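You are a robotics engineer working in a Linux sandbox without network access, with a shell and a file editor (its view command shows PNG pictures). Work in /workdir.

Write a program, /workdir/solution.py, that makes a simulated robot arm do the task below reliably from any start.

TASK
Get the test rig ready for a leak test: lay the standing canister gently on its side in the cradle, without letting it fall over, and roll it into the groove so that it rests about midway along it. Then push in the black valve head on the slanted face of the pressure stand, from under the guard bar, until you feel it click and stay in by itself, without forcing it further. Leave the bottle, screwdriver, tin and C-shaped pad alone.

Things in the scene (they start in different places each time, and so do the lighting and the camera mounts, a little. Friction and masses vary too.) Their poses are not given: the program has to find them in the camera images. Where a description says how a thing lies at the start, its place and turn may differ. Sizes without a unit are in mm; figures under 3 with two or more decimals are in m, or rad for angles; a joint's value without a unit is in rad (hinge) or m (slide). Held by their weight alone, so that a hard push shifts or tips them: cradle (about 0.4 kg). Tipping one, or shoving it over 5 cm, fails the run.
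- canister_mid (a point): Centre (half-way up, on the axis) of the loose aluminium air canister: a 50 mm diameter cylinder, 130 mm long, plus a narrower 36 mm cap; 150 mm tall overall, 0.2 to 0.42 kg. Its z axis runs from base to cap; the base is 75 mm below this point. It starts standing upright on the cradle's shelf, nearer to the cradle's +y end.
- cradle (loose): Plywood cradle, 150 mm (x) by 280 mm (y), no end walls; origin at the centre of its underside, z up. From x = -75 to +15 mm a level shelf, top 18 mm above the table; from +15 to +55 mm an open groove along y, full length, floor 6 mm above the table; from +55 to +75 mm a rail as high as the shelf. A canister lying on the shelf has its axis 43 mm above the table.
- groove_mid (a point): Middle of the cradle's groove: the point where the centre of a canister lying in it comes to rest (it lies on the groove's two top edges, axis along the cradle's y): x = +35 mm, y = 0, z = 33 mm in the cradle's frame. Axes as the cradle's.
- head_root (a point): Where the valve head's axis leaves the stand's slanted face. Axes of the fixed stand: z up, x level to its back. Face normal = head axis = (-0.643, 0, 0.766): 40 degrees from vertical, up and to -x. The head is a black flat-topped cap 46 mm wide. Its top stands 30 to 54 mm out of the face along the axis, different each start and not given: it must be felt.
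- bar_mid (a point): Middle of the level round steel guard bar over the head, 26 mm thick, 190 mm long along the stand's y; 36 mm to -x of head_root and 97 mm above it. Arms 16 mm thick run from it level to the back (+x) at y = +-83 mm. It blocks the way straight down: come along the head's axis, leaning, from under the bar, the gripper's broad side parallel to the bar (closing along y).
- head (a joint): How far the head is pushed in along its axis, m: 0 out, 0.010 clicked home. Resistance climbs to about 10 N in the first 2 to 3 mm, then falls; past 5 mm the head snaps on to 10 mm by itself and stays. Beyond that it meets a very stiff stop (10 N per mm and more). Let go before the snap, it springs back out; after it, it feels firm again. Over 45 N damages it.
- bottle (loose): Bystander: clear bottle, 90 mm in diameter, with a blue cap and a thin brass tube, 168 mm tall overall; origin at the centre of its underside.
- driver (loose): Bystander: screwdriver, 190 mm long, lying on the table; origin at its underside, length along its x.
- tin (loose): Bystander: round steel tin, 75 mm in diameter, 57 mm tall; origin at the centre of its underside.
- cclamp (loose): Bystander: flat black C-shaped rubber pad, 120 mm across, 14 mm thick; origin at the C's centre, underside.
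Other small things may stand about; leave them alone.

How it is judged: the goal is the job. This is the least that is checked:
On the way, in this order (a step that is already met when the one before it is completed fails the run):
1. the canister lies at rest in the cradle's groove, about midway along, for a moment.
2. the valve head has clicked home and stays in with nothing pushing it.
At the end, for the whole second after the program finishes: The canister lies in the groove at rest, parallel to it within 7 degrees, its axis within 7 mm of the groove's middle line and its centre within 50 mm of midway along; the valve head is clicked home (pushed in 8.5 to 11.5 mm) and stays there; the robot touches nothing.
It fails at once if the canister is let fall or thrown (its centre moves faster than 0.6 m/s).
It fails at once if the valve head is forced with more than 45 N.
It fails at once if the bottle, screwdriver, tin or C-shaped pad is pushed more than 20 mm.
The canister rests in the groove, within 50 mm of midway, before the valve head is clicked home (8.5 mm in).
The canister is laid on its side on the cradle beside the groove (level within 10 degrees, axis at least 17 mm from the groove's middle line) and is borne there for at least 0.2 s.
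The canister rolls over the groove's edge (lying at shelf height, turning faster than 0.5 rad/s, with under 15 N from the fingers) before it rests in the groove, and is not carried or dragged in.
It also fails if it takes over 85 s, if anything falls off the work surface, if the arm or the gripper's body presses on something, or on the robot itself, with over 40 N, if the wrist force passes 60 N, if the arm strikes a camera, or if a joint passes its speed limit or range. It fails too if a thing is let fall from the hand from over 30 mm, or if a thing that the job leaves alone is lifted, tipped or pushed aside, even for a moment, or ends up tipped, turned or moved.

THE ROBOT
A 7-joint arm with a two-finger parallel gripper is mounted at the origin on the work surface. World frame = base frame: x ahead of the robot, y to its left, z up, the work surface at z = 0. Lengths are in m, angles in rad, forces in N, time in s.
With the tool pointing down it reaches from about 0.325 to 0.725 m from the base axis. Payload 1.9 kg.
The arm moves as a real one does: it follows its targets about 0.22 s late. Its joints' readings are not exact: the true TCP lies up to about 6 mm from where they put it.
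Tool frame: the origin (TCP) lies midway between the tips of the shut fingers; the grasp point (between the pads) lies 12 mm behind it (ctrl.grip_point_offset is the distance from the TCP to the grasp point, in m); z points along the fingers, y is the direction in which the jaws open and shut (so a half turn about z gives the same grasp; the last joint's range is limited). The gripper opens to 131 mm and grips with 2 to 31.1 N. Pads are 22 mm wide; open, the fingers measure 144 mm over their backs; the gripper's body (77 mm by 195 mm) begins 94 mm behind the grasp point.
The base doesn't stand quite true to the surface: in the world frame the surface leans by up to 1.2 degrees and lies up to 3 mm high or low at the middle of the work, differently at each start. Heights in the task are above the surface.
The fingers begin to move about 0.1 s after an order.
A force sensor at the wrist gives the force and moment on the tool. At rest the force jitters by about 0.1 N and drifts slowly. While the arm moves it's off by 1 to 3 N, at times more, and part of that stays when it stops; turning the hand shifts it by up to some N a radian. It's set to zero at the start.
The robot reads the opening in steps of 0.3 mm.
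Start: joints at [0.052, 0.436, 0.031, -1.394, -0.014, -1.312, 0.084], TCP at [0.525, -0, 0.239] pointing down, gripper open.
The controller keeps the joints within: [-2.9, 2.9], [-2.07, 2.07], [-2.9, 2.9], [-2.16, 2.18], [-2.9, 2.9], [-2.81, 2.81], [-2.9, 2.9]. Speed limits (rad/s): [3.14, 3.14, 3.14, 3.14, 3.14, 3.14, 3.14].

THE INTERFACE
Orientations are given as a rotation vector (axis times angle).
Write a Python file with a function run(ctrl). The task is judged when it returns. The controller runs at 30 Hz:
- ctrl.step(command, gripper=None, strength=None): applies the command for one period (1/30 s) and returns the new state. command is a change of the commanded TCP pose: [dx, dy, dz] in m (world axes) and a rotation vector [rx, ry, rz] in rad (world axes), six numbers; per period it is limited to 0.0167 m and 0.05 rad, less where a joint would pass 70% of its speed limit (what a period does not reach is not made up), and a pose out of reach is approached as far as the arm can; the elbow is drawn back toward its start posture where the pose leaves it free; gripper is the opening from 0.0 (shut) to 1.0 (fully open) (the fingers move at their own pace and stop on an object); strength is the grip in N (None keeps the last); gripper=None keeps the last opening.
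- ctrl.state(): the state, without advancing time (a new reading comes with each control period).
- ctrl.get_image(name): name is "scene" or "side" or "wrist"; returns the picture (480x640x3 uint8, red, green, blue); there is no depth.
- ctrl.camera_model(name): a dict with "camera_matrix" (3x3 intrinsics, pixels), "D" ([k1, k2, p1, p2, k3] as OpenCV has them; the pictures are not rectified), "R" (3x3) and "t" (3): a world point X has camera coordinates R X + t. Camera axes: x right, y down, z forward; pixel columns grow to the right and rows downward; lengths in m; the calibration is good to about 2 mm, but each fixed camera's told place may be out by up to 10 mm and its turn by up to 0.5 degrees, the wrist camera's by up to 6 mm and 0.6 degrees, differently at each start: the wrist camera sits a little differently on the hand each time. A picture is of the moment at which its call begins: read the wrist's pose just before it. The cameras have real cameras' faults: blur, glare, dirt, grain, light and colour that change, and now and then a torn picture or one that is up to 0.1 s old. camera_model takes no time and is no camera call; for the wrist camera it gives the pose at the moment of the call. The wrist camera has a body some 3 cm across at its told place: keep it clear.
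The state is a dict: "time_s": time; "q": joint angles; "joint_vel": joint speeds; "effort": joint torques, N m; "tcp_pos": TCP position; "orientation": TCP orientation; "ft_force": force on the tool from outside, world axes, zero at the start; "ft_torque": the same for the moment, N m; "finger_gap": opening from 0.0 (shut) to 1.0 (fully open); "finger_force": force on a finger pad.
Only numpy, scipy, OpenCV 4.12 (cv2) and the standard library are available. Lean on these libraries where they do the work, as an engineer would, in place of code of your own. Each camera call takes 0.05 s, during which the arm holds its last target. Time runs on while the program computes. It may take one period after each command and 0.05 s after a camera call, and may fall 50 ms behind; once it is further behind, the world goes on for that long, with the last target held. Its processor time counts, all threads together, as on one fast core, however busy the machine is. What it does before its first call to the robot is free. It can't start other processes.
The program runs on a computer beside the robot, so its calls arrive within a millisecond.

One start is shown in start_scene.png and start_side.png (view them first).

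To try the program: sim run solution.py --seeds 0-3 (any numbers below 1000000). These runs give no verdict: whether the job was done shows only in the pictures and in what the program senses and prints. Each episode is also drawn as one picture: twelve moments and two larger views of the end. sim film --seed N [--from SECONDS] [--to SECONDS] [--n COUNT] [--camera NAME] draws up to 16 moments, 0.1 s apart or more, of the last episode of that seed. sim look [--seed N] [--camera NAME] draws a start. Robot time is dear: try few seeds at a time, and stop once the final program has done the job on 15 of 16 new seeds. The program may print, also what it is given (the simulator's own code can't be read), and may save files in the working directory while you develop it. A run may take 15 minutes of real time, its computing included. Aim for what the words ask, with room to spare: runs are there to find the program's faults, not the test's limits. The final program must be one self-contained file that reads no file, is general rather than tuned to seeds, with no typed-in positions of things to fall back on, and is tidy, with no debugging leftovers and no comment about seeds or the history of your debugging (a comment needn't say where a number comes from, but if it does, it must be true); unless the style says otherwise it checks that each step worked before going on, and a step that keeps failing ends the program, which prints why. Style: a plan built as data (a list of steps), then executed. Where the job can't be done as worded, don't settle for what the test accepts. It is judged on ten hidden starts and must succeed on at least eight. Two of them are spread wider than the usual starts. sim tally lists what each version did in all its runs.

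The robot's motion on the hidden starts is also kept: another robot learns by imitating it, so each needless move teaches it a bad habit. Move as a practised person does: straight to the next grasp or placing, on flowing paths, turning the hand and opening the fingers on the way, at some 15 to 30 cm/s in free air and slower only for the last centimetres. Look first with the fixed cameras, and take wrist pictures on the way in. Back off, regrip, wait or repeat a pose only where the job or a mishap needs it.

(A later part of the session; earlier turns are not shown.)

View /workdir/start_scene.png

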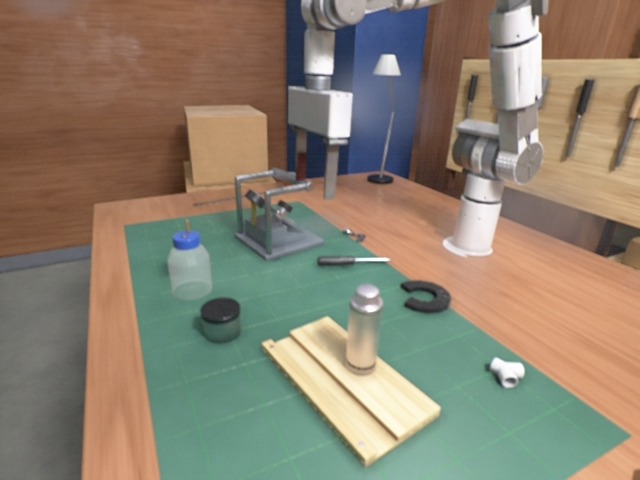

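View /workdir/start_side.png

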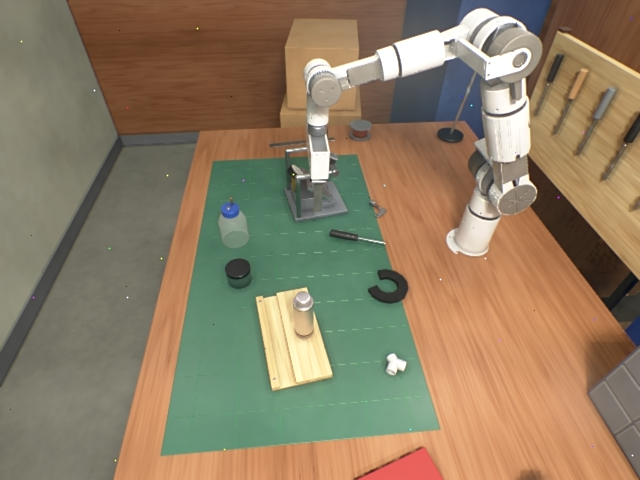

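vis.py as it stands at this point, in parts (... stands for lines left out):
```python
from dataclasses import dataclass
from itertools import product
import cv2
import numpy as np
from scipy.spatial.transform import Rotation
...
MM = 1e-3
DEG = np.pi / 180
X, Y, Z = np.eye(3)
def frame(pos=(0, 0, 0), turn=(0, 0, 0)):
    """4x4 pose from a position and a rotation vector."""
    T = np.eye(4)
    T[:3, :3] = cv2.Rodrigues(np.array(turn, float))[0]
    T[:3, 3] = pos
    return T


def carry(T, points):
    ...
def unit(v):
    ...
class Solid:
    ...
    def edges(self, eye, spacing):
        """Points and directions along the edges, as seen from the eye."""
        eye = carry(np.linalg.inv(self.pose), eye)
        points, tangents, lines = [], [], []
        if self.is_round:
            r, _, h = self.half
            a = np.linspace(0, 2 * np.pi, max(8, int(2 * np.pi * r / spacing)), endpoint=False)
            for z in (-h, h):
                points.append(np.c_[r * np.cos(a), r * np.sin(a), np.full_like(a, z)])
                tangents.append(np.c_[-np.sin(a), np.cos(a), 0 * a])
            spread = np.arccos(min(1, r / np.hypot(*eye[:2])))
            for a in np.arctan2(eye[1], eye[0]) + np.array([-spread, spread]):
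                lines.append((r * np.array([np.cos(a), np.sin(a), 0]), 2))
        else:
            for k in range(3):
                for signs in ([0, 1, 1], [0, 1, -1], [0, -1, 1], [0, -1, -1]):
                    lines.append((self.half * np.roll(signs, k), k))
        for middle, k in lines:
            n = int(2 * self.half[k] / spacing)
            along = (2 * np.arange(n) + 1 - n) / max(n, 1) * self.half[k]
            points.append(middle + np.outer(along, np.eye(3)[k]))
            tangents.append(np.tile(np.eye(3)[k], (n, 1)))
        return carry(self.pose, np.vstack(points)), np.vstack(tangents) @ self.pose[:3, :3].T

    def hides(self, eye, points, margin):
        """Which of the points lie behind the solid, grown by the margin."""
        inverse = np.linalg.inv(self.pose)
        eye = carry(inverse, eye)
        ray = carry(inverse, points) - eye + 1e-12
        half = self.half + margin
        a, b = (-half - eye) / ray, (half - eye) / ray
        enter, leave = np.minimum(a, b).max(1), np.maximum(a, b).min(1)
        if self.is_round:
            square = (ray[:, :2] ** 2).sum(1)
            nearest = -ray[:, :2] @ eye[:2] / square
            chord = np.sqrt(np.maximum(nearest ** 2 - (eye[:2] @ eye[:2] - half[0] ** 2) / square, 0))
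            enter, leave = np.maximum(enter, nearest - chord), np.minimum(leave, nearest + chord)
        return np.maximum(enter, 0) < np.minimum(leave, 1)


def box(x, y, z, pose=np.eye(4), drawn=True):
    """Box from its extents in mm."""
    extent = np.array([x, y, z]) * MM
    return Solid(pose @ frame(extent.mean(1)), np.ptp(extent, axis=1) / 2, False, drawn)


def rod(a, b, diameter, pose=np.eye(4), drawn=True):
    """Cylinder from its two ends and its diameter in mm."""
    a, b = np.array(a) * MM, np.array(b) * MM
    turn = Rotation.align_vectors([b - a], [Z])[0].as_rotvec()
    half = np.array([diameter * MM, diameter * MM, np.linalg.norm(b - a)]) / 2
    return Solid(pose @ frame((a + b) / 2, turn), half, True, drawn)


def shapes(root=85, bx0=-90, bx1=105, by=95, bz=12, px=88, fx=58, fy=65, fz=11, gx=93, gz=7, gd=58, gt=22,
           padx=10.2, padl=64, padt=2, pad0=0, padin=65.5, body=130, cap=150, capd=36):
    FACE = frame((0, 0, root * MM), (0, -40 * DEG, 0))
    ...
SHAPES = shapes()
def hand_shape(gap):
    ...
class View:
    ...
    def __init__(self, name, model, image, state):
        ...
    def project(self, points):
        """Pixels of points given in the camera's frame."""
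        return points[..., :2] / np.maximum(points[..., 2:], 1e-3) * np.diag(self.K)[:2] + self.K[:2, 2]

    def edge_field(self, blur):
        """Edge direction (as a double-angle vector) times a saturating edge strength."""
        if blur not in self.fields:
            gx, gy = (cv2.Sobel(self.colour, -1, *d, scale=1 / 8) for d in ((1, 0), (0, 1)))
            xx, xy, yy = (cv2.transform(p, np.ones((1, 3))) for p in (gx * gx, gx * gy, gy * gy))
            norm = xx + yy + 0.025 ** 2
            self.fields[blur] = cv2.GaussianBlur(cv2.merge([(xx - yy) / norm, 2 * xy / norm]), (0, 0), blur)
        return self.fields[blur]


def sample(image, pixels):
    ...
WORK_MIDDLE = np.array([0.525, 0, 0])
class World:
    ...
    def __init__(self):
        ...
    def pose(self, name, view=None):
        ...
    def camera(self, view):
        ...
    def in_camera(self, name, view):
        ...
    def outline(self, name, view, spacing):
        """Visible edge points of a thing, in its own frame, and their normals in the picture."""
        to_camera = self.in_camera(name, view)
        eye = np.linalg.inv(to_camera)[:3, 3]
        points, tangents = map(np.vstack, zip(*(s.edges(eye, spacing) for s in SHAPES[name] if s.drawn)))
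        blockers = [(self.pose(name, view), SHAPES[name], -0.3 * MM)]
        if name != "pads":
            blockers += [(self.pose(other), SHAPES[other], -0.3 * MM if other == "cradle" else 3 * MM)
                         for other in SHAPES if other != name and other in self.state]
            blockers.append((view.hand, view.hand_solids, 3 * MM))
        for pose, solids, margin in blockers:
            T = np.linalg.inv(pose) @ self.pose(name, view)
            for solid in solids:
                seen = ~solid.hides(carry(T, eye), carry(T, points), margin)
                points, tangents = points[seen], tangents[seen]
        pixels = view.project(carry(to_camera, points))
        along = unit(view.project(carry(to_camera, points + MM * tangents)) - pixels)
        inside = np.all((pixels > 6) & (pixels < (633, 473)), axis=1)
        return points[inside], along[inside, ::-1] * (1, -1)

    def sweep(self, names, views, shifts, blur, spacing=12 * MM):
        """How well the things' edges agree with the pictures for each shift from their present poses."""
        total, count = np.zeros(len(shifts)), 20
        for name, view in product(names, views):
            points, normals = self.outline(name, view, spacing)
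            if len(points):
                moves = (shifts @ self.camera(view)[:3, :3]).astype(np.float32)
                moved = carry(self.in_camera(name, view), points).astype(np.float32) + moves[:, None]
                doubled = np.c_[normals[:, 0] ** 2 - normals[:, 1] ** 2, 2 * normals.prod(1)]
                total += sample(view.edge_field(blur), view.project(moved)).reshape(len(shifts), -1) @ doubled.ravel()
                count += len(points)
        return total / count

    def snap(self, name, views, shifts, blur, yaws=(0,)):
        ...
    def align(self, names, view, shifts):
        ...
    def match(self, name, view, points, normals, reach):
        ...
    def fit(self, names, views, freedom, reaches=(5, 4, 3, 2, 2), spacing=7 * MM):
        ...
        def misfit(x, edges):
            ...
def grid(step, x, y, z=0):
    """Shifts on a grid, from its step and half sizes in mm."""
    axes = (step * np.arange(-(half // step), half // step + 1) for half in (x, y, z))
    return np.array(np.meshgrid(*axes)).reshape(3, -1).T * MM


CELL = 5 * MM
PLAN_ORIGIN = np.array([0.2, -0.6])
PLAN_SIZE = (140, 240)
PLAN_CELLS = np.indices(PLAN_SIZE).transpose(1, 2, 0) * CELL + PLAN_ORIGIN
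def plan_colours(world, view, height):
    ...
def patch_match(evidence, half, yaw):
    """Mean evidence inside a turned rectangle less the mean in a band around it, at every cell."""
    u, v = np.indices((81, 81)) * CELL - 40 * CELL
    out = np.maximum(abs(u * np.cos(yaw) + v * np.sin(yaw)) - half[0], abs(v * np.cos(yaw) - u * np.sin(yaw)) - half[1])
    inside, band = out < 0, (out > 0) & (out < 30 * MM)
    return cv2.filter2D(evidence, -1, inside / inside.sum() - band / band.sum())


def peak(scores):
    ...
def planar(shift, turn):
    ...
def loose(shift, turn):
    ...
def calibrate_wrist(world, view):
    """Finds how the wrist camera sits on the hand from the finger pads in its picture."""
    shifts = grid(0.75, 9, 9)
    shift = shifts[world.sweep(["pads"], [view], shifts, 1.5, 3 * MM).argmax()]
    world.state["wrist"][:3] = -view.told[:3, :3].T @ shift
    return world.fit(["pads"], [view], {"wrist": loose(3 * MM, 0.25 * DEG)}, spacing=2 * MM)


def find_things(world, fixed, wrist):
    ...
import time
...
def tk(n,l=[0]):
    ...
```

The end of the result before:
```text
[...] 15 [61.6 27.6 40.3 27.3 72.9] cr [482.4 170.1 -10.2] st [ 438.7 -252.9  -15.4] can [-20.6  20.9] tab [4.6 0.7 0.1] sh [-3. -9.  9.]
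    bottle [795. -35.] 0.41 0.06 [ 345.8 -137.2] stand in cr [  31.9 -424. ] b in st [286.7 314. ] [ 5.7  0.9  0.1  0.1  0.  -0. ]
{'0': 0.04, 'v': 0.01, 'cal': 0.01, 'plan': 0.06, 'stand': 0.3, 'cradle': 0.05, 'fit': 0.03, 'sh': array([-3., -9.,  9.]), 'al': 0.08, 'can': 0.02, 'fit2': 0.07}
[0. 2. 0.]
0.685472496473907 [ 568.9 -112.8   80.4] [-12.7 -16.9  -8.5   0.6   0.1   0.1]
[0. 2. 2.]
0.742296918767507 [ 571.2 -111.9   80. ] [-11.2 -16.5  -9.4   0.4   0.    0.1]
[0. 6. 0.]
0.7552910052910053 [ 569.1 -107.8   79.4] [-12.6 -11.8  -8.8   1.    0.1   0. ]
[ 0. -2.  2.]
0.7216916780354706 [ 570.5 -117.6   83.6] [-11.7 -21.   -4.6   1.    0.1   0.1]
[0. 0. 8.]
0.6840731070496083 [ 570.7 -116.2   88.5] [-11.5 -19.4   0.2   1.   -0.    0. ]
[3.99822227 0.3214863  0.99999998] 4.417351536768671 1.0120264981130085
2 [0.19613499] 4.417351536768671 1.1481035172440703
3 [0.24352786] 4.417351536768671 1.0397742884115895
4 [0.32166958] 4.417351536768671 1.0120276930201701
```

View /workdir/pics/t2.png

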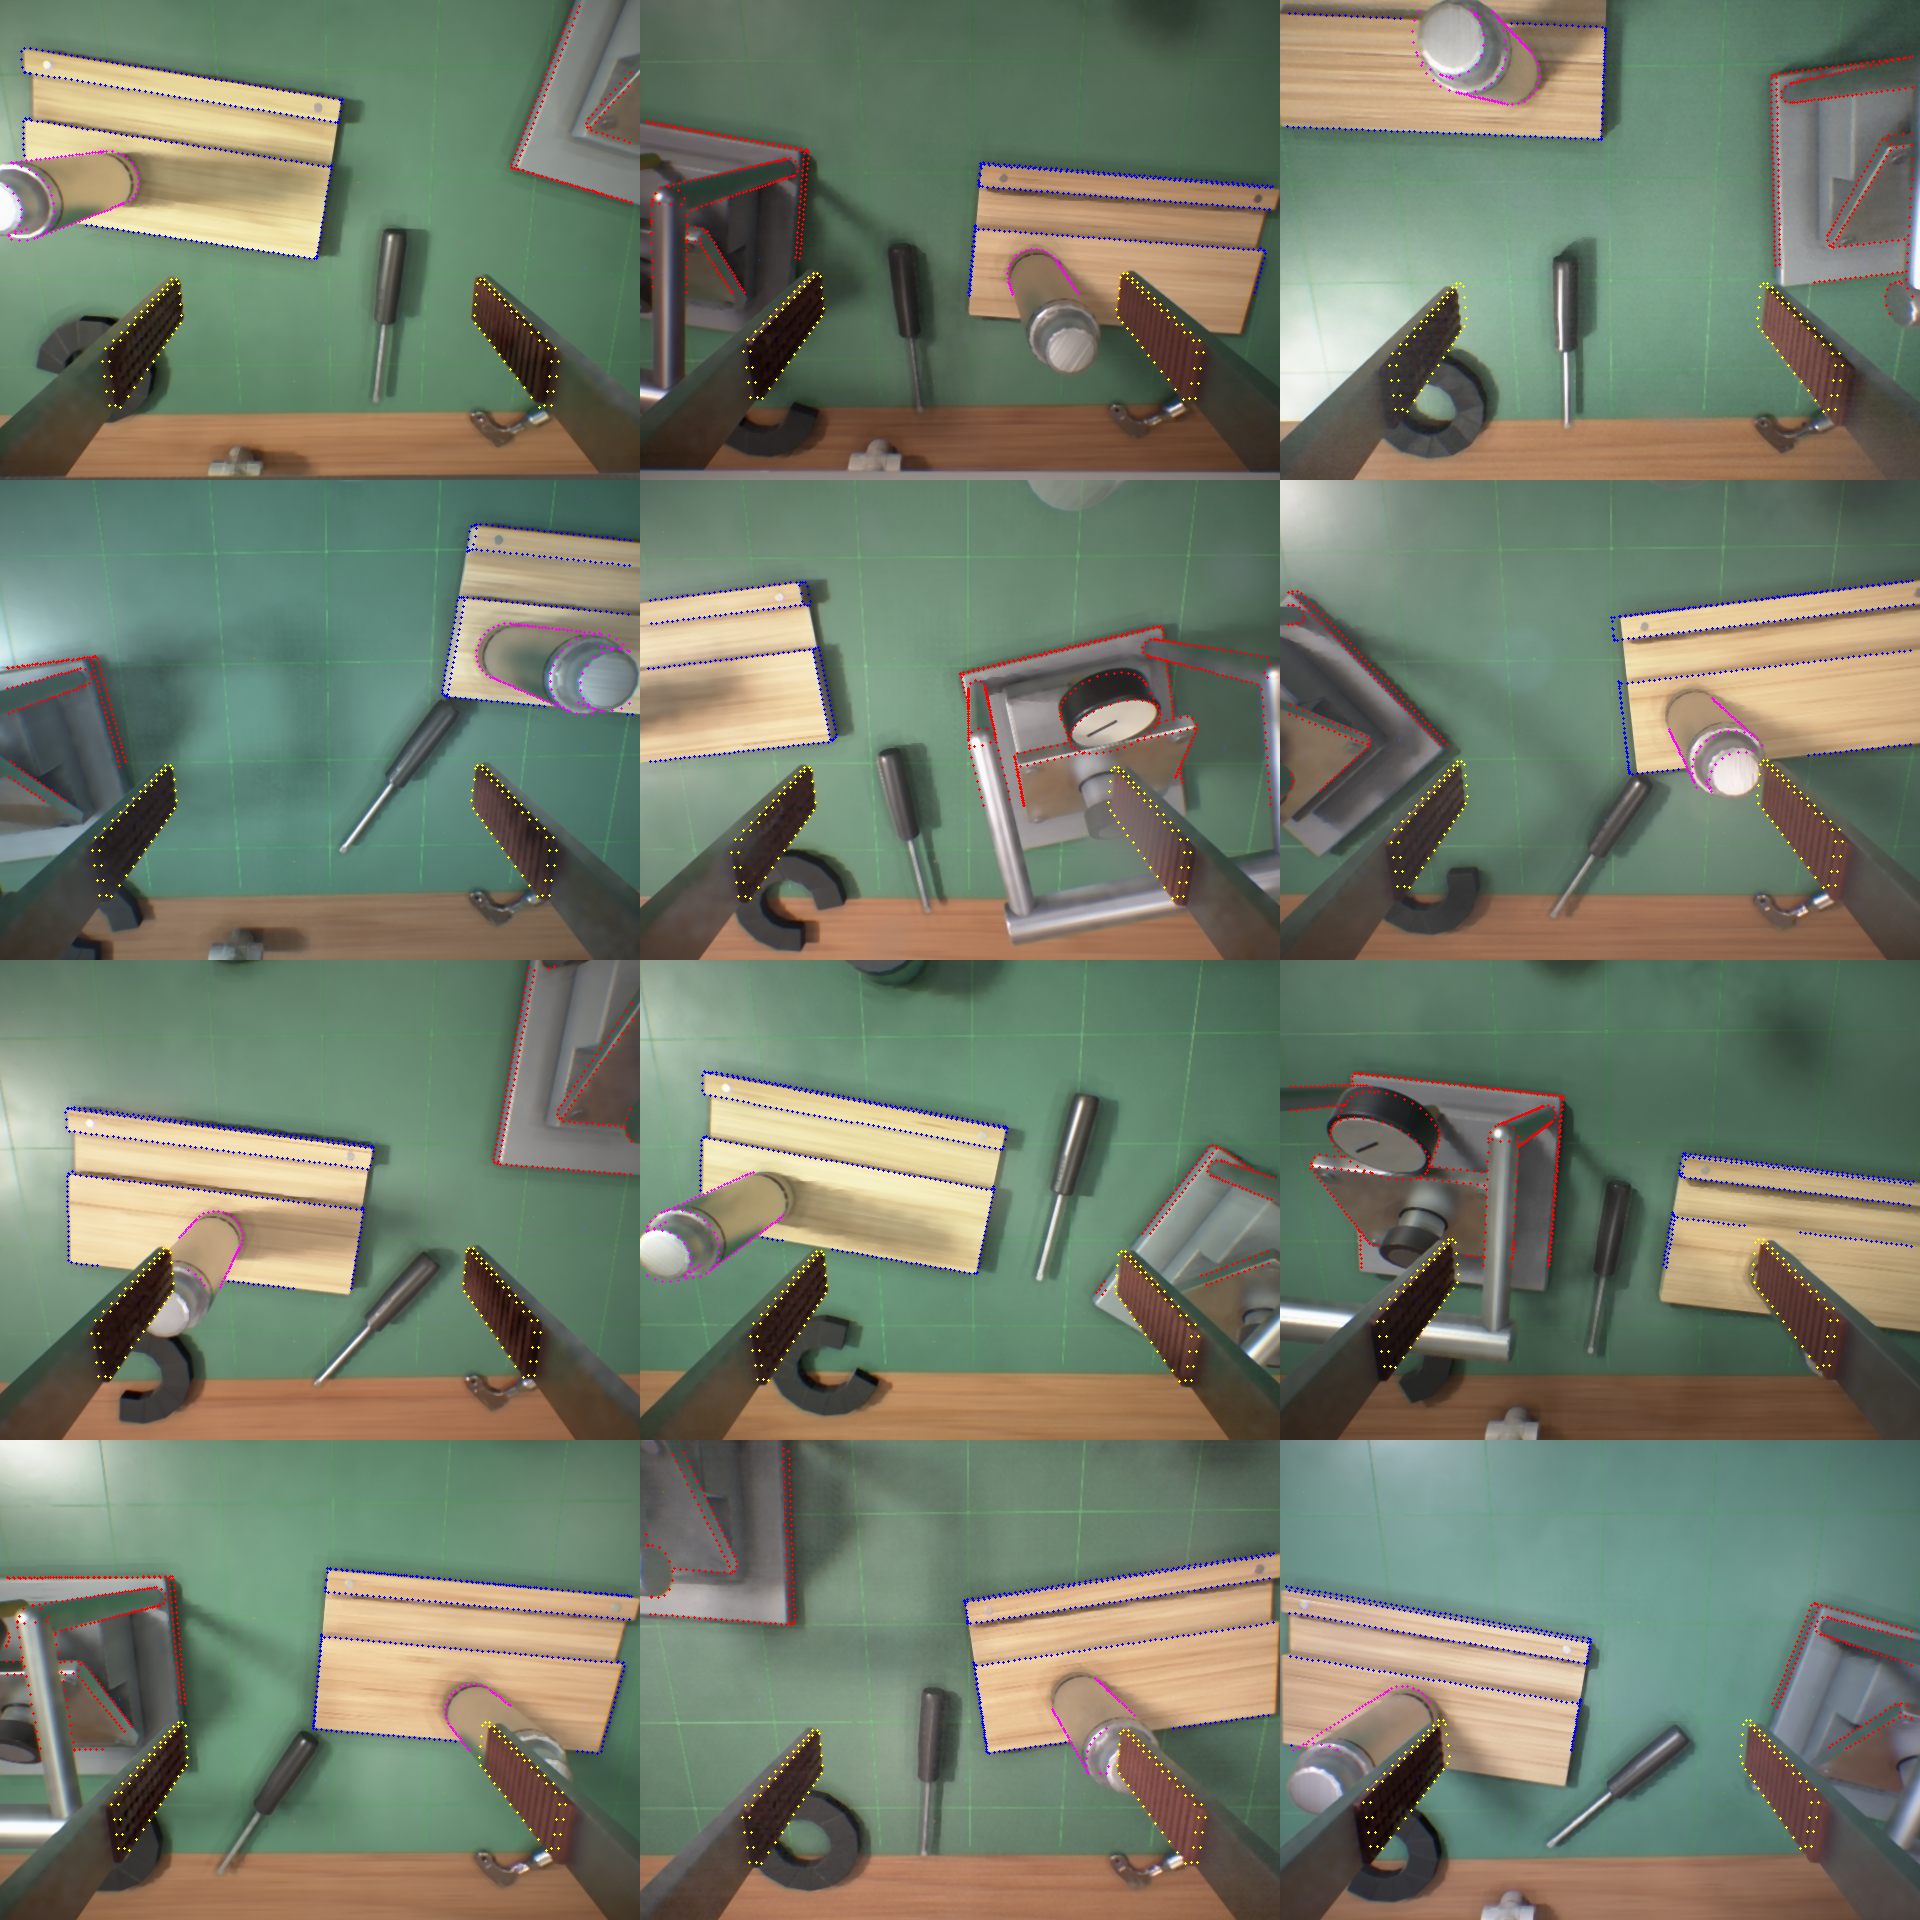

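```bash
cd /workdir; cat > solution.py <<'E'
"""Lay the canister on the cradle, roll it into the groove, then click the valve head home.

Things are found by fitting the edges of simple solid models to the pictures: first in the
fixed cameras, then in wrist pictures taken on the way in. Contacts are felt with the wrist's
force sensor. The job itself is the list PLAN at the end of the file.
"""
from collections import deque
from dataclasses import dataclass
from itertools import product
from typing import Callable

import cv2
import numpy as np
from scipy.interpolate import BSpline
from scipy.spatial.transform import Rotation

cv2.setNumThreads(1)

MM = 1e-3
DEG = np.pi / 180
X, Y, Z = np.eye(3)
inv = np.linalg.inv


class Mishap(Exception):
    """A step did not work; the text says why."""


# ---------------------------------------------------------------- geometry

def frame(pos=(0, 0, 0), turn=(0, 0, 0)):
    """4x4 pose from a position and a rotation vector."""
    pose = np.eye(4)
    pose[:3, :3] = cv2.Rodrigues(np.array(turn, float))[0]
    pose[:3, 3] = pos
    return pose


def six(pose):
    """Position and rotation vector of a pose."""
    return np.r_[pose[:3, 3], Rotation.from_matrix(pose[:3, :3]).as_rotvec()]


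def change(start, end):
    """Shift and turn, in world axes, that lead from one pose to another."""
    return np.r_[end[:3, 3] - start[:3, 3], six(end @ inv(start))[3:]]


def changed(pose, delta):
    """A pose shifted, and turned about its own origin, in world axes."""
    result = frame(turn=delta[3:]) @ pose
    result[:3, 3] = pose[:3, 3] + delta[:3]
    return result


def carry(pose, points):
    return points @ pose[:3, :3].T + pose[:3, 3]


def unit(v):
    return v / (np.linalg.norm(v, axis=-1, keepdims=True) + 1e-12)


def grid(step, x, y, z=0):
    """Shifts on a grid, from its step and half sizes in mm."""
    axes = (step * np.arange(-(half // step), half // step + 1) for half in (x, y, z))
    return np.array(np.meshgrid(*axes)).reshape(3, -1).T * MM


def hand_pose(pos, heading, lean):
    """The hand pointing down, its camera toward the heading, its tips swung that way by the lean."""
    return frame(pos, heading * Z) @ frame(turn=-lean * Y) @ frame(turn=np.pi * X)


# ---------------------------------------------------------------- models of the things

@dataclass
class Solid:
    """A box, or a cylinder along its z. One that is not drawn only hides what is behind it."""
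    pose: np.ndarray
    half: np.ndarray
    is_round: bool
    drawn: bool = True

    def edges(self, eye, spacing):
        """Points and directions along the edges, as seen from the eye."""
        eye = carry(inv(self.pose), eye)
        points, tangents, lines = [], [], []
        if self.is_round:
            r, _, h = self.half
            a = np.linspace(0, 2 * np.pi, max(8, int(2 * np.pi * r / spacing)), endpoint=False)
            for z in (-h, h):
                points.append(np.c_[r * np.cos(a), r * np.sin(a), np.full_like(a, z)])
                tangents.append(np.c_[-np.sin(a), np.cos(a), 0 * a])
            spread = np.arccos(min(1, r / np.hypot(*eye[:2])))
            for a in np.arctan2(eye[1], eye[0]) + np.array([-spread, spread]):
                lines.append((r * np.array([np.cos(a), np.sin(a), 0]), 2))
        else:
            for k, u, v in product(range(3), (-1, 1), (-1, 1)):
                lines.append((self.half * np.roll([0, u, v], k), k))
        for middle, k in lines:
            n = int(2 * self.half[k] / spacing)
            along = (2 * np.arange(n) + 1 - n) / max(n, 1) * self.half[k]
            points.append(middle + np.outer(along, np.eye(3)[k]))
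            tangents.append(np.tile(np.eye(3)[k], (n, 1)))
        return carry(self.pose, np.vstack(points)), np.vstack(tangents) @ self.pose[:3, :3].T

    def hides(self, eye, points, margin):
        """Which of the points lie behind the solid, grown by the margin."""
        inverse = inv(self.pose)
        eye = carry(inverse, eye)
        ray = carry(inverse, points) - eye + 1e-12
        half = self.half + margin
        a, b = (-half - eye) / ray, (half - eye) / ray
        enter, leave = np.minimum(a, b).max(1), np.maximum(a, b).min(1)
        if self.is_round:
            square = (ray[:, :2] ** 2).sum(1)
            nearest = -ray[:, :2] @ eye[:2] / square
            chord = np.sqrt(np.maximum(nearest ** 2 - (eye[:2] @ eye[:2] - half[0] ** 2) / square, 0))
            enter, leave = np.maximum(enter, nearest - chord), np.minimum(leave, nearest + chord)
        return np.maximum(enter, 0) < np.minimum(leave, 1)


def box(x, y, z, base=np.eye(4), drawn=True):
    """Box from its extents in mm."""
    extent = np.array([x, y, z]) * MM
    return Solid(base @ frame(extent.mean(1)), np.ptp(extent, axis=1) / 2, False, drawn)


def rod(a, b, diameter, base=np.eye(4), drawn=True):
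    """Cylinder from its two ends and its diameter in mm."""
    a, b = np.array(a) * MM, np.array(b) * MM
    turn = Rotation.align_vectors([b - a], [Z])[0].as_rotvec()
    half = np.array([diameter * MM, diameter * MM, np.linalg.norm(b - a)]) / 2
    return Solid(base @ frame((a + b) / 2, turn), half, True, drawn)


SHELF_TOP, GROOVE_MID = 18 * MM, np.array([35, 0, 33]) * MM
RADIUS, HALF_LENGTH = 25 * MM, 75 * MM
FULL_OPENING = 131 * MM
FACE_SLANT = 40 * DEG
# The stand's origin is on the table under head_root; FACE sits at head_root, its z along the head's axis.
# The stand's sizes that the task does not give were measured from camera pictures.
FACE = frame((0, 0, 85 * MM), -FACE_SLANT * Y)
SHAPES = {
    "cradle": [box((-75, 15), (-140, 140), (0, 18)),
               box((55, 75), (-140, 140), (0, 18)),
               box((14, 56), (-140, 140), (0, 6), drawn=False)],
    "canister": [rod((0, 0, -75), (0, 0, 55), 50), rod((0, 0, 54), (0, 0, 75), 36)],
    "stand": [box((-90, 105), (-95, 95), (0, 12)),                         # base plate
              rod((-36, -95, 182), (-36, 95, 182), 26),                    # guard bar
              *[rod((-36, y, 182), (88, y, 182), 16) for y in (-83, 83)],  # arms
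              *[rod((88, y, 12), (88, y, 182), 16) for y in (-83, 83)],    # posts
              box((-58, 58), (-65, 65), (-11, 0), FACE),                   # face plate
              rod((93, 0, -15), (93, 0, 7), 58, FACE),                     # gauge
              rod((0, 0, 0), (0, 0, 45), 46, FACE, drawn=False),           # head
              box((0, 85), (-60, 60), (0, 58), drawn=False),               # block under the face
              box((-55, 85), (-60, 60), (0, 30), drawn=False)],
    "pads": [box((-10.2, 10.2), (s * 65.5, s * 67.5), (-64, 0)) for s in (-1, 1)],
}
HAND_BODY = [box((-39, 39), (-98, 98), (-190, -106)), rod((0, 0, -380), (0, 0, -190), 80)]


# ---------------------------------------------------------------- vision

def sample(image, pixels):
    return cv2.remap(image, pixels.astype(np.float32), None, cv2.INTER_LINEAR)


class View:
    """One undistorted picture as log brightness, greenness and yellowness, with camera and hand poses."""

    def __init__(self, name, model, state, image):
        self.name = name
        self.K = np.array(model["camera_matrix"])
        self.told = inv(frame(model["t"], Rotation.from_matrix(model["R"]).as_rotvec()))
        self.hand = frame(state["tcp_pos"], state["orientation"])
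        jaw = state["finger_gap"] * FULL_OPENING / MM / 2
        self.hand_solids = [box((-12, 12), (s * jaw, s * (jaw + 11)), (-135, 0)) for s in (-1, 1)]
        if name != "wrist":
            self.hand_solids += HAND_BODY
        image = cv2.undistort(cv2.medianBlur(image, 3), self.K, np.array(model["D"]))
        log = cv2.log(cv2.GaussianBlur(image.astype(np.float32) + 15, (0, 0), 0.7))
        self.colour = cv2.transform(log, np.array([[0.13, 0.13, 0.13], [-1, 1, 0], [0.3, 0.3, -0.6]]))
        self.fields = {}

    def project(self, points):
        """Pixels of points given in the camera's frame."""
        return points[..., :2] / np.maximum(points[..., 2:], 1e-3) * np.diag(self.K)[:2] + self.K[:2, 2]

    def edge_field(self, blur):
        """Edge direction (as a double-angle vector) times a saturating edge strength."""
        if blur not in self.fields:
            gx, gy = (cv2.Sobel(self.colour, -1, *d, scale=1 / 8) for d in ((1, 0), (0, 1)))
            xx, xy, yy = (cv2.transform(p, np.ones((1, 3))) for p in (gx * gx, gx * gy, gy * gy))
            norm = xx + yy + 0.025 ** 2
            self.fields[blur] = cv2.GaussianBlur(cv2.merge([(xx - yy) / norm, 2 * xy / norm]), (0, 0), blur)
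        return self.fields[blur]

    def nearest_edges(self, pixels, normals, reach):
        """The best edge within reach along each normal, and its strength from 0 to 1."""
        across = pixels[:, None] + np.arange(-reach - 1.5, reach + 2)[:, None] * normals[:, None]
        along = normals[:, None, ::-1] * (1, -1)
        profile = sum(sample(self.colour, across + k * along) for k in (-1.5, 0, 1.5)) / 3
        slope = np.linalg.norm(np.diff(profile, axis=1), axis=2)
        before, middle, after = slope[:, :-2], slope[:, 1:-1], slope[:, 2:]
        offsets = np.arange(-reach, reach + 1)
        strength = middle / (middle + 0.04) * ((middle >= before) & (middle > after))
        best = np.arange(len(pixels)), (strength * np.exp(-0.5 * (offsets / reach) ** 2)).argmax(1)
        fine = (after - before)[best] / np.maximum(2 * (2 * middle - before - after)[best], 1e-6)
        return pixels + (offsets[best[1]] + np.clip(fine, -0.5, 0.5))[:, None] * normals, strength[best]


def planar(shift, turn):
    return (shift, shift, 0, 0, 0, turn)


def loose(shift, turn):
    return (shift,) * 3 + (turn,) * 3


class World:
    """Estimates, six numbers each: the table, the things on the table, and the cameras' errors."""

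    def __init__(self, pivot):
        self.pivot = frame(pivot)
        self.state = {name: np.zeros(6) for name in ("table", "scene", "side", "wrist")}

    def local(self, name):
        return frame(*self.state[name].reshape(2, 3))

    def table(self):
        return self.pivot @ self.local("table") @ inv(self.pivot)

    def pose(self, name, view=None):
        return view.hand if name == "pads" else self.table() @ self.local(name)

    def put(self, name, pose):
        self.state[name] = six(inv(self.table()) @ pose)

    def camera(self, view):
        return view.told @ self.local(view.name)

    def in_camera(self, name, view):
        return inv(self.camera(view)) @ self.pose(name, view)

    def outline(self, name, view, spacing):
        """Visible edge points of a thing, in its own frame, and their normals in the picture."""
        own, to_camera = self.pose(name, view), self.in_camera(name, view)
        eye = inv(to_camera)[:3, 3]
        points, tangents = map(np.vstack, zip(*(s.edges(eye, spacing) for s in SHAPES[name] if s.drawn)))
        blockers = [(own, SHAPES[name], -0.3 * MM)]
        if name != "pads":
            blockers += [(self.pose(other), SHAPES[other], -0.3 * MM if other == "cradle" else 3 * MM)
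                         for other in SHAPES if other != name and other in self.state]
            blockers.append((view.hand, view.hand_solids, 3 * MM))
        for pose, solids, margin in blockers:
            relative = inv(pose) @ own
            for solid in solids:
                seen = ~solid.hides(carry(relative, eye), carry(relative, points), margin)
                points, tangents = points[seen], tangents[seen]
        pixels = view.project(carry(to_camera, points))
        along = unit(view.project(carry(to_camera, points + MM * tangents)) - pixels)
        inside = np.all((pixels > 6) & (pixels < np.array(view.colour.shape[1::-1]) - 7), axis=1)
        return points[inside], along[inside, ::-1] * (1, -1)

    def sweep(self, names, views, shifts, blur, spacing=12 * MM):
        """How well the things' edges agree with the pictures for each shift from their present poses."""
        total, count = np.zeros(len(shifts)), 20
        for name, view in product(names, views):
            points, normals = self.outline(name, view, spacing)
            if len(points):
                moves = (shifts @ self.camera(view)[:3, :3]).astype(np.float32)
                moved = carry(self.in_camera(name, view), points).astype(np.float32) + moves[:, None]
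                doubled = np.c_[normals[:, 0] ** 2 - normals[:, 1] ** 2, 2 * normals.prod(1)]
                field = sample(view.edge_field(blur), view.project(moved))
                total += field.reshape(len(shifts), -1) @ doubled.ravel()
                count += len(points)
        return total / count

    def snap(self, name, views, shifts, blur, yaws=(0,)):
        """Moves an upright thing to the best of the given shifts and turns; returns the agreement there."""
        start, tries = self.state[name], []
        for yaw in yaws:
            self.state[name] = start + (0, 0, 0, 0, 0, yaw)
            scores = self.sweep([name], views, shifts, blur)
            tries.append((scores.max(), self.state[name] + np.r_[shifts[scores.argmax()], 0, 0, 0]))
        score, self.state[name] = max(tries, key=lambda t: t[0])
        return score

    def align(self, names, view, shifts):
        """Shifts the table, with all on it, to where a wrist picture shows the things; returns the shift."""
        shift = shifts[self.sweep(names, [view], shifts, 2.5).argmax()]
        self.state["table"][:3] += shift
        return shift

    def fit(self, names, views, freedom, reaches=(5, 4, 3, 2, 2), spacing=7 * MM):
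        """Fits the things' edges to the pictures by robust Gauss-Newton steps, looking less far each round.

        freedom gives, for each estimate that may change, the expected error of its six numbers.
        Returns the share of edge points that the pictures bear out.
        """
        free = [(key, i, s) for key, spread in freedom.items() for i, s in enumerate(spread) if s]
        start = {key: self.state[key].copy() for key in freedom}
        groups = [(name, view, *self.outline(name, view, spacing)) for name, view in product(names, views)]
        groups = [group for group in groups if len(group[2])]
        if not groups:
            return 0.0
        normals = np.vstack([group[3] for group in groups])

        def pixels(x):
            for (key, i, spread), value in zip(free, x):
                self.state[key][i] = start[key][i] + spread * value
            return [view.project(carry(self.in_camera(name, view), points)) for name, view, points, _ in groups]

        def across(at, edges):
            return ((np.vstack(at) - np.vstack(edges)) * normals).sum(1)

        x = np.zeros(len(free))
        at = pixels(x)
        jacobian = np.array([across(pixels(dx), at) for dx in 0.01 * np.eye(len(x))]).T / 0.01
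        for reach in reaches:
            edges, strengths = zip(*(g[1].nearest_edges(p, g[3], reach) for g, p in zip(groups, at)))
            strength, misfit = np.concatenate(strengths), across(at, edges)
            for _ in range(4):
                weighted = jacobian.T * 0.25 * strength ** 2 / (1 + (misfit / (0.35 * reach)) ** 2)
                dx = -np.linalg.solve(weighted @ jacobian + np.eye(len(x)), weighted @ misfit + x)
                x, misfit = x + dx, misfit + jacobian @ dx
            at = pixels(x)
        return np.mean((np.abs(misfit) < 1.2) & (strength > 0.3))


CELL = 5 * MM
MAP_CELLS = np.indices((140, 240)).transpose(1, 2, 0) * CELL + (0.2, -0.6)
IN_REACH = (abs(np.linalg.norm(MAP_CELLS, axis=2) - 0.575) < 0.225) & (abs(MAP_CELLS[..., 1]) < 0.48)


def map_colours(view):
    """The picture's colours laid out on a map of the bench, relative to the green mat's colour."""
    points = np.dstack([MAP_CELLS, np.full(IN_REACH.shape, 15 * MM)])
    colours = sample(view.colour, view.project(carry(inv(view.told), points)))
    near = colours[IN_REACH]
    return colours - np.median(near[near[:, 1] >= np.median(near[:, 1])], axis=0)


def patch_match(evidence, half_x, half_y, yaw):
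    """Mean evidence inside a turned rectangle less the mean in a band around it, at every cell."""
    u, v = (np.indices((81, 81)) - 40) * CELL
    c, s = np.cos(yaw), np.sin(yaw)
    out = np.maximum(abs(u * c + v * s) - half_x, abs(v * c - u * s) - half_y)
    inside, band = out < 0, (out > 0) & (out < 30 * MM)
    return cv2.filter2D(evidence, -1, inside / inside.sum() - band / band.sum())


def guess_by_colour(world, fixed):
    """Rough places of the cradle (a yellow rectangle) and the stand (a grey square facing the robot)."""
    maps = np.array([map_colours(view) for view in fixed])
    not_mat = np.clip(-maps[..., 1] / 0.2, 0, 1)
    yellow = np.clip(maps[..., 2] / 0.06 - 0.3, 0, 1)
    wood, grey = (not_mat * yellow).mean(0), (not_mat * (1 - yellow)).min(0)
    yaws = np.arange(-90, 90, 6) * DEG
    scores = np.array([patch_match(wood, 75 * MM, 140 * MM, yaw)[IN_REACH] for yaw in yaws])
    turn, cell = np.unravel_index(scores.argmax(), scores.shape)
    world.state["cradle"] = np.r_[MAP_CELLS[IN_REACH][cell], 0, 0, 0, yaws[turn]]
    scores = patch_match(grey, 95 * MM, 95 * MM, 0) + cv2.blur(grey, (30, 30))
    x, y = MAP_CELLS[IN_REACH][scores[IN_REACH].argmax()]
    world.state["stand"] = np.array([x, y, 0, 0, 0, np.arctan2(y, x)])


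def calibrate_wrist(world, view):
    """Finds how the wrist camera sits on the hand from the open finger pads in its picture."""
    shifts = grid(0.75, 9, 9) @ view.hand[:3, :3].T
    shift = shifts[world.sweep(["pads"], [view], shifts, 1.5, 3 * MM).argmax()]
    world.state["wrist"][:3] = -shift @ view.told[:3, :3]
    return world.fit(["pads"], [view], {"wrist": loose(3 * MM, 0.25 * DEG)}, spacing=2 * MM)


def find_things(world, fixed, wrist):
    """Finds stand, cradle and canister; returns how well each agreed with the pictures."""
    guess_by_colour(world, fixed)
    found = {"stand": world.snap("stand", fixed, grid(7.5, 90, 90), 2, np.arange(-63, 64, 7) * DEG),
             "cradle": world.snap("cradle", fixed, grid(4, 24, 40), 1.5, np.arange(-9, 10, 3) * DEG)}
    freedom = {"cradle": planar(8 * MM, 3 * DEG), "stand": planar(8 * MM, 4 * DEG),
               "table": (0, 0, 3 * MM, 0.6 * DEG, 0.6 * DEG, 0),
               **{view.name: loose(5 * MM, 0.3 * DEG) for view in fixed}}
    world.fit(list(found), fixed, freedom)

    # From here on the world is the one the arm sees: the fixed cameras move along with the table.
    shift = world.align(list(found), wrist, grid(3, 24, 33, 9))
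    for view in fixed:
        view.told = frame(shift) @ view.told
    views = fixed + [wrist]
    freedom["table"] = loose(4 * MM, 0.6 * DEG)
    world.fit(list(found), views, freedom, (7, 5, 3, 2))

    world.state["canister"] = world.state["cradle"] + np.r_[(SHELF_TOP + HALF_LENGTH) * Z, 0, 0, 0]
    world.snap("canister", fixed, grid(4, 60, 125) @ world.local("cradle")[:3, :3].T, 1.5)
    found["canister"] = world.snap("canister", views, grid(2, 10, 16), 1.5)
    world.fit(list(found), views, freedom | {"canister": planar(5 * MM, 0)}, (4, 3, 2, 2))
    return found


# ---------------------------------------------------------------- motion

PERIOD = 1 / 30
CRUISE = 0.27         # m/s
ACCELERATION = 0.8    # m/s^2
TURN_LENGTH = 0.22    # a radian of turn counts as this many metres of path
DELAY, LAG = 0.133, 0.086   # the arm follows after a dead time and with a first-order lag, s
SHOULDER, WRIST_TO_TCP = 0.282 * Z, 0.339


def wrist_reach(pose):
    """Distance from the shoulder to the wrist, which says how far the elbow is bent."""
    return np.linalg.norm(carry(pose, -WRIST_TO_TCP * Z) - SHOULDER)


class Path:
    """A smooth timed curve from the first to the last of (pose, top speed) pairs, rounding those between."""

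    def __init__(self, points, start_speed=0.0, end_speed=0.0):
        self.end = points[-1][0]
        degree = min(2, len(points) - 1)
        knots = np.r_[[0] * degree, np.linspace(0, 1, len(points) - degree + 1), [1] * degree]
        self.curve = BSpline(knots, [np.r_[change(self.end, pose), speed] for pose, speed in points], degree)
        self.u = np.linspace(0, 1, 40 * len(points))
        dense = self.curve(self.u)
        pieces = np.linalg.norm(np.diff(dense[:, :6], axis=0) * np.repeat([1, TURN_LENGTH], 3), axis=1)
        along = np.r_[0, np.cumsum(pieces)]
        top = np.r_[start_speed, dense[1:-1, 6], end_speed]
        speed = np.sqrt((top ** 2 + 2 * ACCELERATION * abs(along[:, None] - along)).min(1))
        self.times = np.r_[0, np.cumsum(2 * pieces / (speed[1:] + speed[:-1] + 1e-9))]

    def at(self, time):
        return changed(self.end, self.curve(np.interp(time, self.times, self.u))[:6])


class Arm:
    """Keeps track of the commanded pose, and follows paths."""

    def __init__(self, ctrl):
        self.ctrl = ctrl
        self.state = ctrl.state()
        self.goal = self.pose
        self.sent = deque(maxlen=20)
        self.opening, self.strength = FULL_OPENING, None

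    @property
    def pose(self):
        return frame(self.state["tcp_pos"], self.state["orientation"])

    @property
    def gap(self):
        return self.state["finger_gap"] * FULL_OPENING

    @property
    def force(self):
        return np.array(self.state["ft_force"])

    @property
    def time(self):
        return self.state["time_s"]

    def under_way(self):
        """The part of the recent commands that the arm has yet to carry out."""
        return sum((delta * np.exp(-max(0, self.time - sent - DELAY) / LAG) for sent, delta in self.sent), np.zeros(6))

    def step(self, target, trim=0.0):
        """One period toward the target. trim is the share of any lost motion that is made up."""
        delta = change(self.goal, target)
        delta /= max(1, np.linalg.norm(delta[:3]) / 0.016, np.linalg.norm(delta[3:]) / 0.049)
        self.state = self.ctrl.step(delta, gripper=self.opening / FULL_OPENING, strength=self.strength)
        self.sent.append((self.time - PERIOD, delta))
        self.goal = changed(self.goal, delta)
        self.goal = changed(self.goal, trim * change(self.goal, changed(self.pose, self.under_way())))

    def hold(self, seconds, until=lambda: False):
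        end = self.time + seconds
        while self.time < end and not until():
            self.step(self.goal)

    def follow(self, points, anchor=lambda: np.eye(4), trim=lambda: 0.08, **speeds):
        """Moves through (pose, top speed) pairs, yielding after every period.

        The path is tied to the pose that anchor() gives, and glides along when that estimate changes.
        """
        path = Path([(self.goal, points[0][1])] + points, **speeds)
        tied = anchor()
        untie, clock, elapsed = inv(tied), 0.0, PERIOD
        while clock < path.times[-1]:
            clock += min(elapsed, 1.5 * PERIOD)
            tied = changed(tied, 0.3 * change(tied, anchor()))
            before = self.time
            self.step(tied @ untie @ path.at(clock), trim())
            elapsed = self.time - before
            yield

    def move(self, points, **options):
        for _ in self.follow(points, **options):
            pass

    def look(self, name):
        return View(name, self.ctrl.camera_model(name), self.ctrl.state(), self.ctrl.get_image(name))


# ---------------------------------------------------------------- the job

GRASP_LEAN = 70 * DEG   # the hand takes the standing canister nearly level, and so ends nearly upright
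GRASP_DEPTH = 14 * MM   # how far the tips reach past the canister's axis
GRIP = 22.0             # N
LAY_X = -6 * MM         # where the canister is laid on the shelf, in the cradle's frame
ROLL_OPENING = 76 * MM
FEEL_SPEED = 0.014      # m/s
SAFE_HEIGHT = 0.235     # the tips pass over the stand and the standing canister at this height
EASY_REACH = (0.385, 0.68)   # range of wrist_reach() in which the elbow is well within its limits


class Job:
    """The actions and checks that the plan is made of, and what they have learnt so far."""

    def __init__(self, ctrl):
        self.arm = Arm(ctrl)
        self.world = None
        self.found = {}

    def glance(self, names, freedom):
        """Corrects the estimates from a wrist picture; False, with nothing changed, if the picture is no good."""
        world = self.world
        travel = self.arm.under_way()[:3] / (DELAY + LAG)
        view = self.arm.look("wrist")
        before = {key: value.copy() for key, value in world.state.items()}
        if self.held is not None:
            world.put("canister", view.hand @ self.held)
        centre = world.pose(names[0])[:3, 3]
        shift = world.align(names, view, grid(3, 12, 12, 12))
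        support = world.fit(names, [view], freedom | {"table": loose(3 * MM, 0.2 * DEG)}, (7, 5, 3, 2))
        moved = world.pose(names[0])[:3, 3] - centre
        print("glance", round(self.arm.time, 2), names, np.round(shift * 1e3), np.round(moved * 1e3, 1), round(support, 2), np.round(travel, 2))  # DEV
        if support < 0.4:
            world.state = before
            return False
        return True

    def survey(self):
        self.held = None
        scene, side, wrist = (self.arm.look(name) for name in ("scene", "side", "wrist"))
        self.world = World(wrist.hand[:3, 3] * (1, 1, 0))
        self.found = {"finger pads": calibrate_wrist(self.world, wrist)} | find_things(self.world, [scene, side], wrist)
        print(self.found, {k: np.round(v, 3) for k, v in self.world.state.items()})  # DEV

    def check_survey(self):
        for name, score in self.found.items():
            if score < 0.12:
                raise Mishap(f"the {name} could not be made out in the pictures")

    def toward_stand(self):
        """The heading along the cradle, in its own frame, that leads toward the stand."""
        stand = (inv(self.world.pose("cradle")) @ self.world.pose("stand"))[:3, 3]
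        return np.copysign(90 * DEG, stand[1])

    def grasp(self):
        """Comes down astride the canister, the hand leaning away from the stand, and grips its middle."""
        arm, world = self.arm, self.world
        centre = world.state["canister"][:3]

        def astride(height, heading, lean=GRASP_LEAN):
            return world.table() @ hand_pose((*centre[:2], height), heading, lean) @ frame(GRASP_DEPTH * Z)

        # Swing the hand round toward the base as far as is needed for an easy reach.
        along = world.state["cradle"][5] + self.toward_stand()
        headings = along - np.sign(along) * np.arange(0, 61, 3) * DEG
        heading = next((h for h in headings if wrist_reach(astride(centre[2], h)) < EASY_REACH[1]), headings[-1])
        arm.opening = FULL_OPENING
        points = [(astride(SAFE_HEIGHT + 0.015, heading, 0.7 * GRASP_LEAN), CRUISE),
                  (astride(0.17, heading), 0.2),
                  (astride(centre[2] + 0.02, heading), 0.12),
                  (astride(centre[2], heading), 0.08)]
        seen = False
        for _ in arm.follow(points, lambda: world.pose("canister") @ frame(turn=-world.state["canister"][3:])):
            if not seen and arm.pose[2, 3] < 0.17:
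                seen = self.glance(["canister", "cradle"], {"canister": planar(3 * MM, 0), "cradle": planar(2 * MM, DEG)})
                arm.opening = 90 * MM
        arm.opening, arm.strength = 0.0, GRIP
        arm.hold(1.5, until=lambda: arm.state["finger_force"] > 0.7 * GRIP)
        self.held = inv(hand_pose((0, 0, 0), 0, GRASP_LEAN) @ frame(GRASP_DEPTH * Z))

    def check_grasp(self):
        if abs(self.arm.gap - 2 * RADIUS) > 5 * MM:
            raise Mishap(f"the fingers closed to {self.arm.gap / MM:.0f} mm, which is not the canister")

    def lay_down(self):
        """Lifts the canister just clear, tips it over in the hand's grip and lowers it until the shelf bears it."""
        arm, world = self.arm, self.world
        cradle = world.pose("cradle")
        start = inv(cradle) @ arm.goal @ inv(self.held)
        start = inv(cradle) @ arm.goal @ self.held
        first, last = np.arctan2(start[1, 0], start[0, 0]), self.toward_stand()

        def tipped(share, clearance):
            tip = 90 * DEG * share
            pos = (1 - share) * start[:3, 3] + share * LAY_X * X
            pos[2] = SHELF_TOP + HALF_LENGTH * np.cos(tip) + RADIUS * np.sin(tip) + clearance
            return cradle @ frame(pos, (first + share * (last - first)) * Z) @ frame(turn=tip * Y) @ inv(self.held)

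        points = [(tipped(0, 18 * MM), 0.12), *[(tipped(share, 22 * MM), CRUISE) for share in (0.25, 0.5, 0.75)],
                  (tipped(1, 30 * MM), 0.2), (tipped(1, 14 * MM), 0.06), (tipped(1, 6 * MM), FEEL_SPEED),
                  (tipped(1, 0), FEEL_SPEED), (tipped(1, -14 * MM), FEEL_SPEED)]
        rest = inv(cradle) @ tipped(1, 0)

        def height():
            return (arm.pose - world.pose("cradle") @ rest)[2, 3]

        seen, self.borne, recent = False, False, deque(maxlen=18)
        for _ in arm.follow(points, lambda: world.pose("cradle"), lambda: 0.08 * (height() > 12 * MM)):
            recent.append(arm.force[2])
            if not seen and 12 * MM < height() < 28 * MM:
                seen = self.glance(["cradle"], {"cradle": planar(2 * MM, DEG)})
            if height() < 15 * MM and recent[-1] - np.median(recent) > 3.5:
                self.borne = True
                break
        print("touch", arm.time, height())  # DEV
        self.laid = arm.pose
        arm.step(self.laid)

    def check_lay_down(self):
        self.check_grasp()
        if not self.borne:
            raise Mishap("the shelf was not felt under the canister")

    def roll(self):
        """Lets go, then strokes the canister's back forward and up, as that surface itself moves in rolling."""
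        arm, world = self.arm, self.world
        world.put("canister", self.laid @ self.held)
        self.held = None
        arm.opening = ROLL_OPENING
        arm.hold(1.0, until=lambda: arm.gap > 2 * RADIUS + 4 * MM)
        forward, up = world.pose("cradle")[:3, [0, 2]].T
        slack = ROLL_OPENING / 2 - RADIUS

        def stroke(x, z):
            return frame(x * forward + z * up) @ self.laid

        arm.move([(stroke(slack - 3 * MM, 0), 0.04), (stroke(slack + 5 * MM, 6 * MM), 0.05), (stroke(slack + 28 * MM, 25 * MM), 0.06),
                  (stroke(slack + 32 * MM, 45 * MM), 0.12), (stroke(slack + 25 * MM, 110 * MM), 0.2)], end_speed=0.15)
        self.view = arm.look("wrist")

    def check_roll(self):
        pass

    def press(self):
        arm, world = self.arm, self.world
        stand = world.pose("stand")

        def at_head(out, lean):
            below = 4 * MM + 0.9 * MM * (FACE_SLANT - lean) / DEG
            return stand @ hand_pose(carry(FACE, np.array([-below, 0, out])), 0, lean)

        leans = np.arange(35, 24, -1) * DEG
        lean = next((a for a in leans if wrist_reach(at_head(60 * MM, a)) > EASY_REACH[0]), leans[-1])
        print("lean", lean / DEG, wrist_reach(at_head(60 * MM, lean)))  # DEV
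        gate = stand @ hand_pose((-0.105, 0, SAFE_HEIGHT), 0, 0.4 * lean)
        rise = changed(arm.goal, 0.2 * change(arm.goal, gate))
        rise[2, 3] = gate[2, 3] + 0.01
        points = [(rise, CRUISE), (gate, CRUISE), (at_head(75 * MM, lean) @ frame(-40 * MM * Z), 0.18),
                  (at_head(75 * MM, lean), 0.08), (at_head(62 * MM, lean), FEEL_SPEED), (at_head(50 * MM, lean), FEEL_SPEED), (at_head(15 * MM, lean), FEEL_SPEED)]
        axis = (stand @ FACE)[:3, 2]

        def out(pose):
            return (inv(world.pose("stand") @ FACE) @ pose)[:3, 3]

        def near(distance):
            return np.linalg.norm(out(arm.pose)) < distance

        seen, touch, recent = 0, None, deque(maxlen=18)
        for _ in arm.follow(points, lambda: world.pose("stand"), lambda: 0.08 * (not near(68 * MM)), start_speed=0.15):
            if arm.pose[2, 3] > 0.17:
                arm.opening = 0.0
            if seen < 2 and near((140 * MM, 85 * MM)[seen]):
                seen += self.glance(["stand"], {"stand": planar(2 * MM, DEG)})
            recent.append(arm.force @ axis)
            if touch is None and near(70 * MM) and recent[-1] - np.median(recent) > 4:
                touch, zero = out(arm.pose)[2], np.median(recent)
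                print("head", arm.time, out(arm.pose), out(arm.goal))  # DEV
            if touch is not None and (out(arm.goal)[2] < touch - 7 * MM or recent[-1] - zero > 25):
                break
        arm.hold(0.6)
        self.axis = axis
        print("axis", axis)  # DEV

    def check_press(self):
        pass

    def withdraw(self):
        arm = self.arm
        back = frame(15 * MM * self.axis) @ arm.goal
        arm.move([(back, 0.1), (back @ frame(-40 * MM * Z), 0.2)], trim=lambda: 0)
        arm.hold(0.3)


@dataclass
class Step:
    name: str
    act: Callable
    check: Callable
    tries: int = 1


PLAN = [
    Step("find the things", Job.survey, Job.check_survey, tries=3),
    Step("take hold of the canister", Job.grasp, Job.check_grasp),
    Step("lay it on the shelf", Job.lay_down, Job.check_lay_down),
    Step("roll it into the groove", Job.roll, Job.check_roll),
    Step("click the valve head home", Job.press, Job.check_press),
    Step("withdraw", Job.withdraw, lambda job: None),
]


def run(ctrl):
    job = Job(ctrl)
    for step in PLAN:
        for _ in range(step.tries):
            try:
                step.act(job)
                step.check(job)
                print(step.name, round(job.arm.time, 2))  # DEV
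                break
            except Mishap as mishap:
                print(f"{step.name}: {mishap}")
        else:
            print(f"Stopped: could not {step.name}.")
            return
    print("Done.")
E
sed -i '/start = inv(cradle) @ arm.goal @ inv(self.held)/d' solution.py
cat > rec_tail.py <<'E'

_run=run
def run(ctrl):
    import pickle,time,traceback
    log=[];shots=[];J=[]
    class W:
        def __getattr__(s,n): return getattr(ctrl,n)
        def step(s,c,**k):
            r=ctrl.step(c,**k); log.append(dict(r,cmd=np.array(c),goal=J[0].arm.goal if J else None,**k)); return r
        def get_image(s,n):
            import copy
            d=dict(name=n,model=ctrl.camera_model(n),state=ctrl.state(),world=copy.deepcopy(J[0].world.state) if J and J[0].world else None); d['img']=ctrl.get_image(n); shots.append(d); return d['img']
    o=Job.__init__
    def init(s,c): o(s,c); J.append(s)
    Job.__init__=init
    try: _run(W())
    except Exception: print(traceback.format_exc())
    finally:
        w=W()
        for n in ('scene','side'): w.get_image(n)
        pickle.dump(dict(log=log,shots=shots,world=J[0].world.state,pivot=J[0].world.pivot),open('/workdir/data/last.pkl','wb'))
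E
cat > go.sh <<'E'
cat solution.py rec_tail.py > dev.py
for s in "$@"; do sim run dev.py --seeds $s; mv data/last.pkl data/r$s.pkl; done
E
bash go.sh 2
```

```text
seed 2: ran (16.82 s, 0.65 s of it while the program computed)
  peaks (forces smoothed over 0.04 s; joint_speed as a share of its limit): {'wrist_N': 7.95, 'joint_speed': 0.54}
  printed:
    {'finger pads': np.float64(0.5658914728682171), 'stand': np.float64(0.3152582552232924), 'cradle': np.float64(0.3840629293355107), 'canister': np.float64(0.33662120887906294)} {'table': array([-0.012, -0.018, -0.006,  0.018,  0.001,  0.001]), 'scene': array([ 0.001, -0.002, -0.011,  0.002, -0.007,  0.   ]), 'side': array([ 0.002,  0.001,  0.001,  0.001,  0.003, -0.005]), 'wrist': array([-0.   , -0.005, -0.   ,  0.   , -0.001, -0.001]), 'cradle': array([ 0.584,  0.187,  0.   ,  0.   ,  0.   , -0.159]), 'stand': array([ 0.582, -0.095,  0.   ,  0.   ,  0.   , -0.161]), 'canister': array([ 0.561,  0.279,  0.093,  0.   ,  0.   , -0.159])}
    find the things 0.0
    glance 2.93 ['canister', 'cradle'] [3. 3. 6.] [3.9 1.5 6. ] 0.57 [ 0.    0.   -0.15]
    take hold of the canister 3.78
    glance 5.78 ['cradle'] [-3. -3. -6.] [-3.  -3.  -6.2] 0.99 [ 0.   -0.   -0.07]
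    touch 6.6667 -0.0005163678881787391
    lay it on the shelf 6.7
    roll it into the groove 8.57
    lean 29.999999999999996 0.3868101197806526
    glance 10.85 ['stand'] [0. 6. 0.] [-0.3  5.3 -2. ] 0.68 [ 0.05 -0.01 -0.13]
    glance 11.33 ['stand'] [0. 0. 0.] [0.2 0.7 0.2] 0.72 [ 0.04 -0.   -0.06]
    head 13.4833 [-0.01577836 -0.00052205  0.03499809] [-1.30000000e-02 -1.52832608e-13  3.39282881e-02]
    axis [-0.63361694  0.08969     0.7684304 ]
    click the valve head home 14.52
    withdraw 15.42
    Done.
seed 2 drawn, picture: /workdir/pics/film_19_2.png
1 run
```

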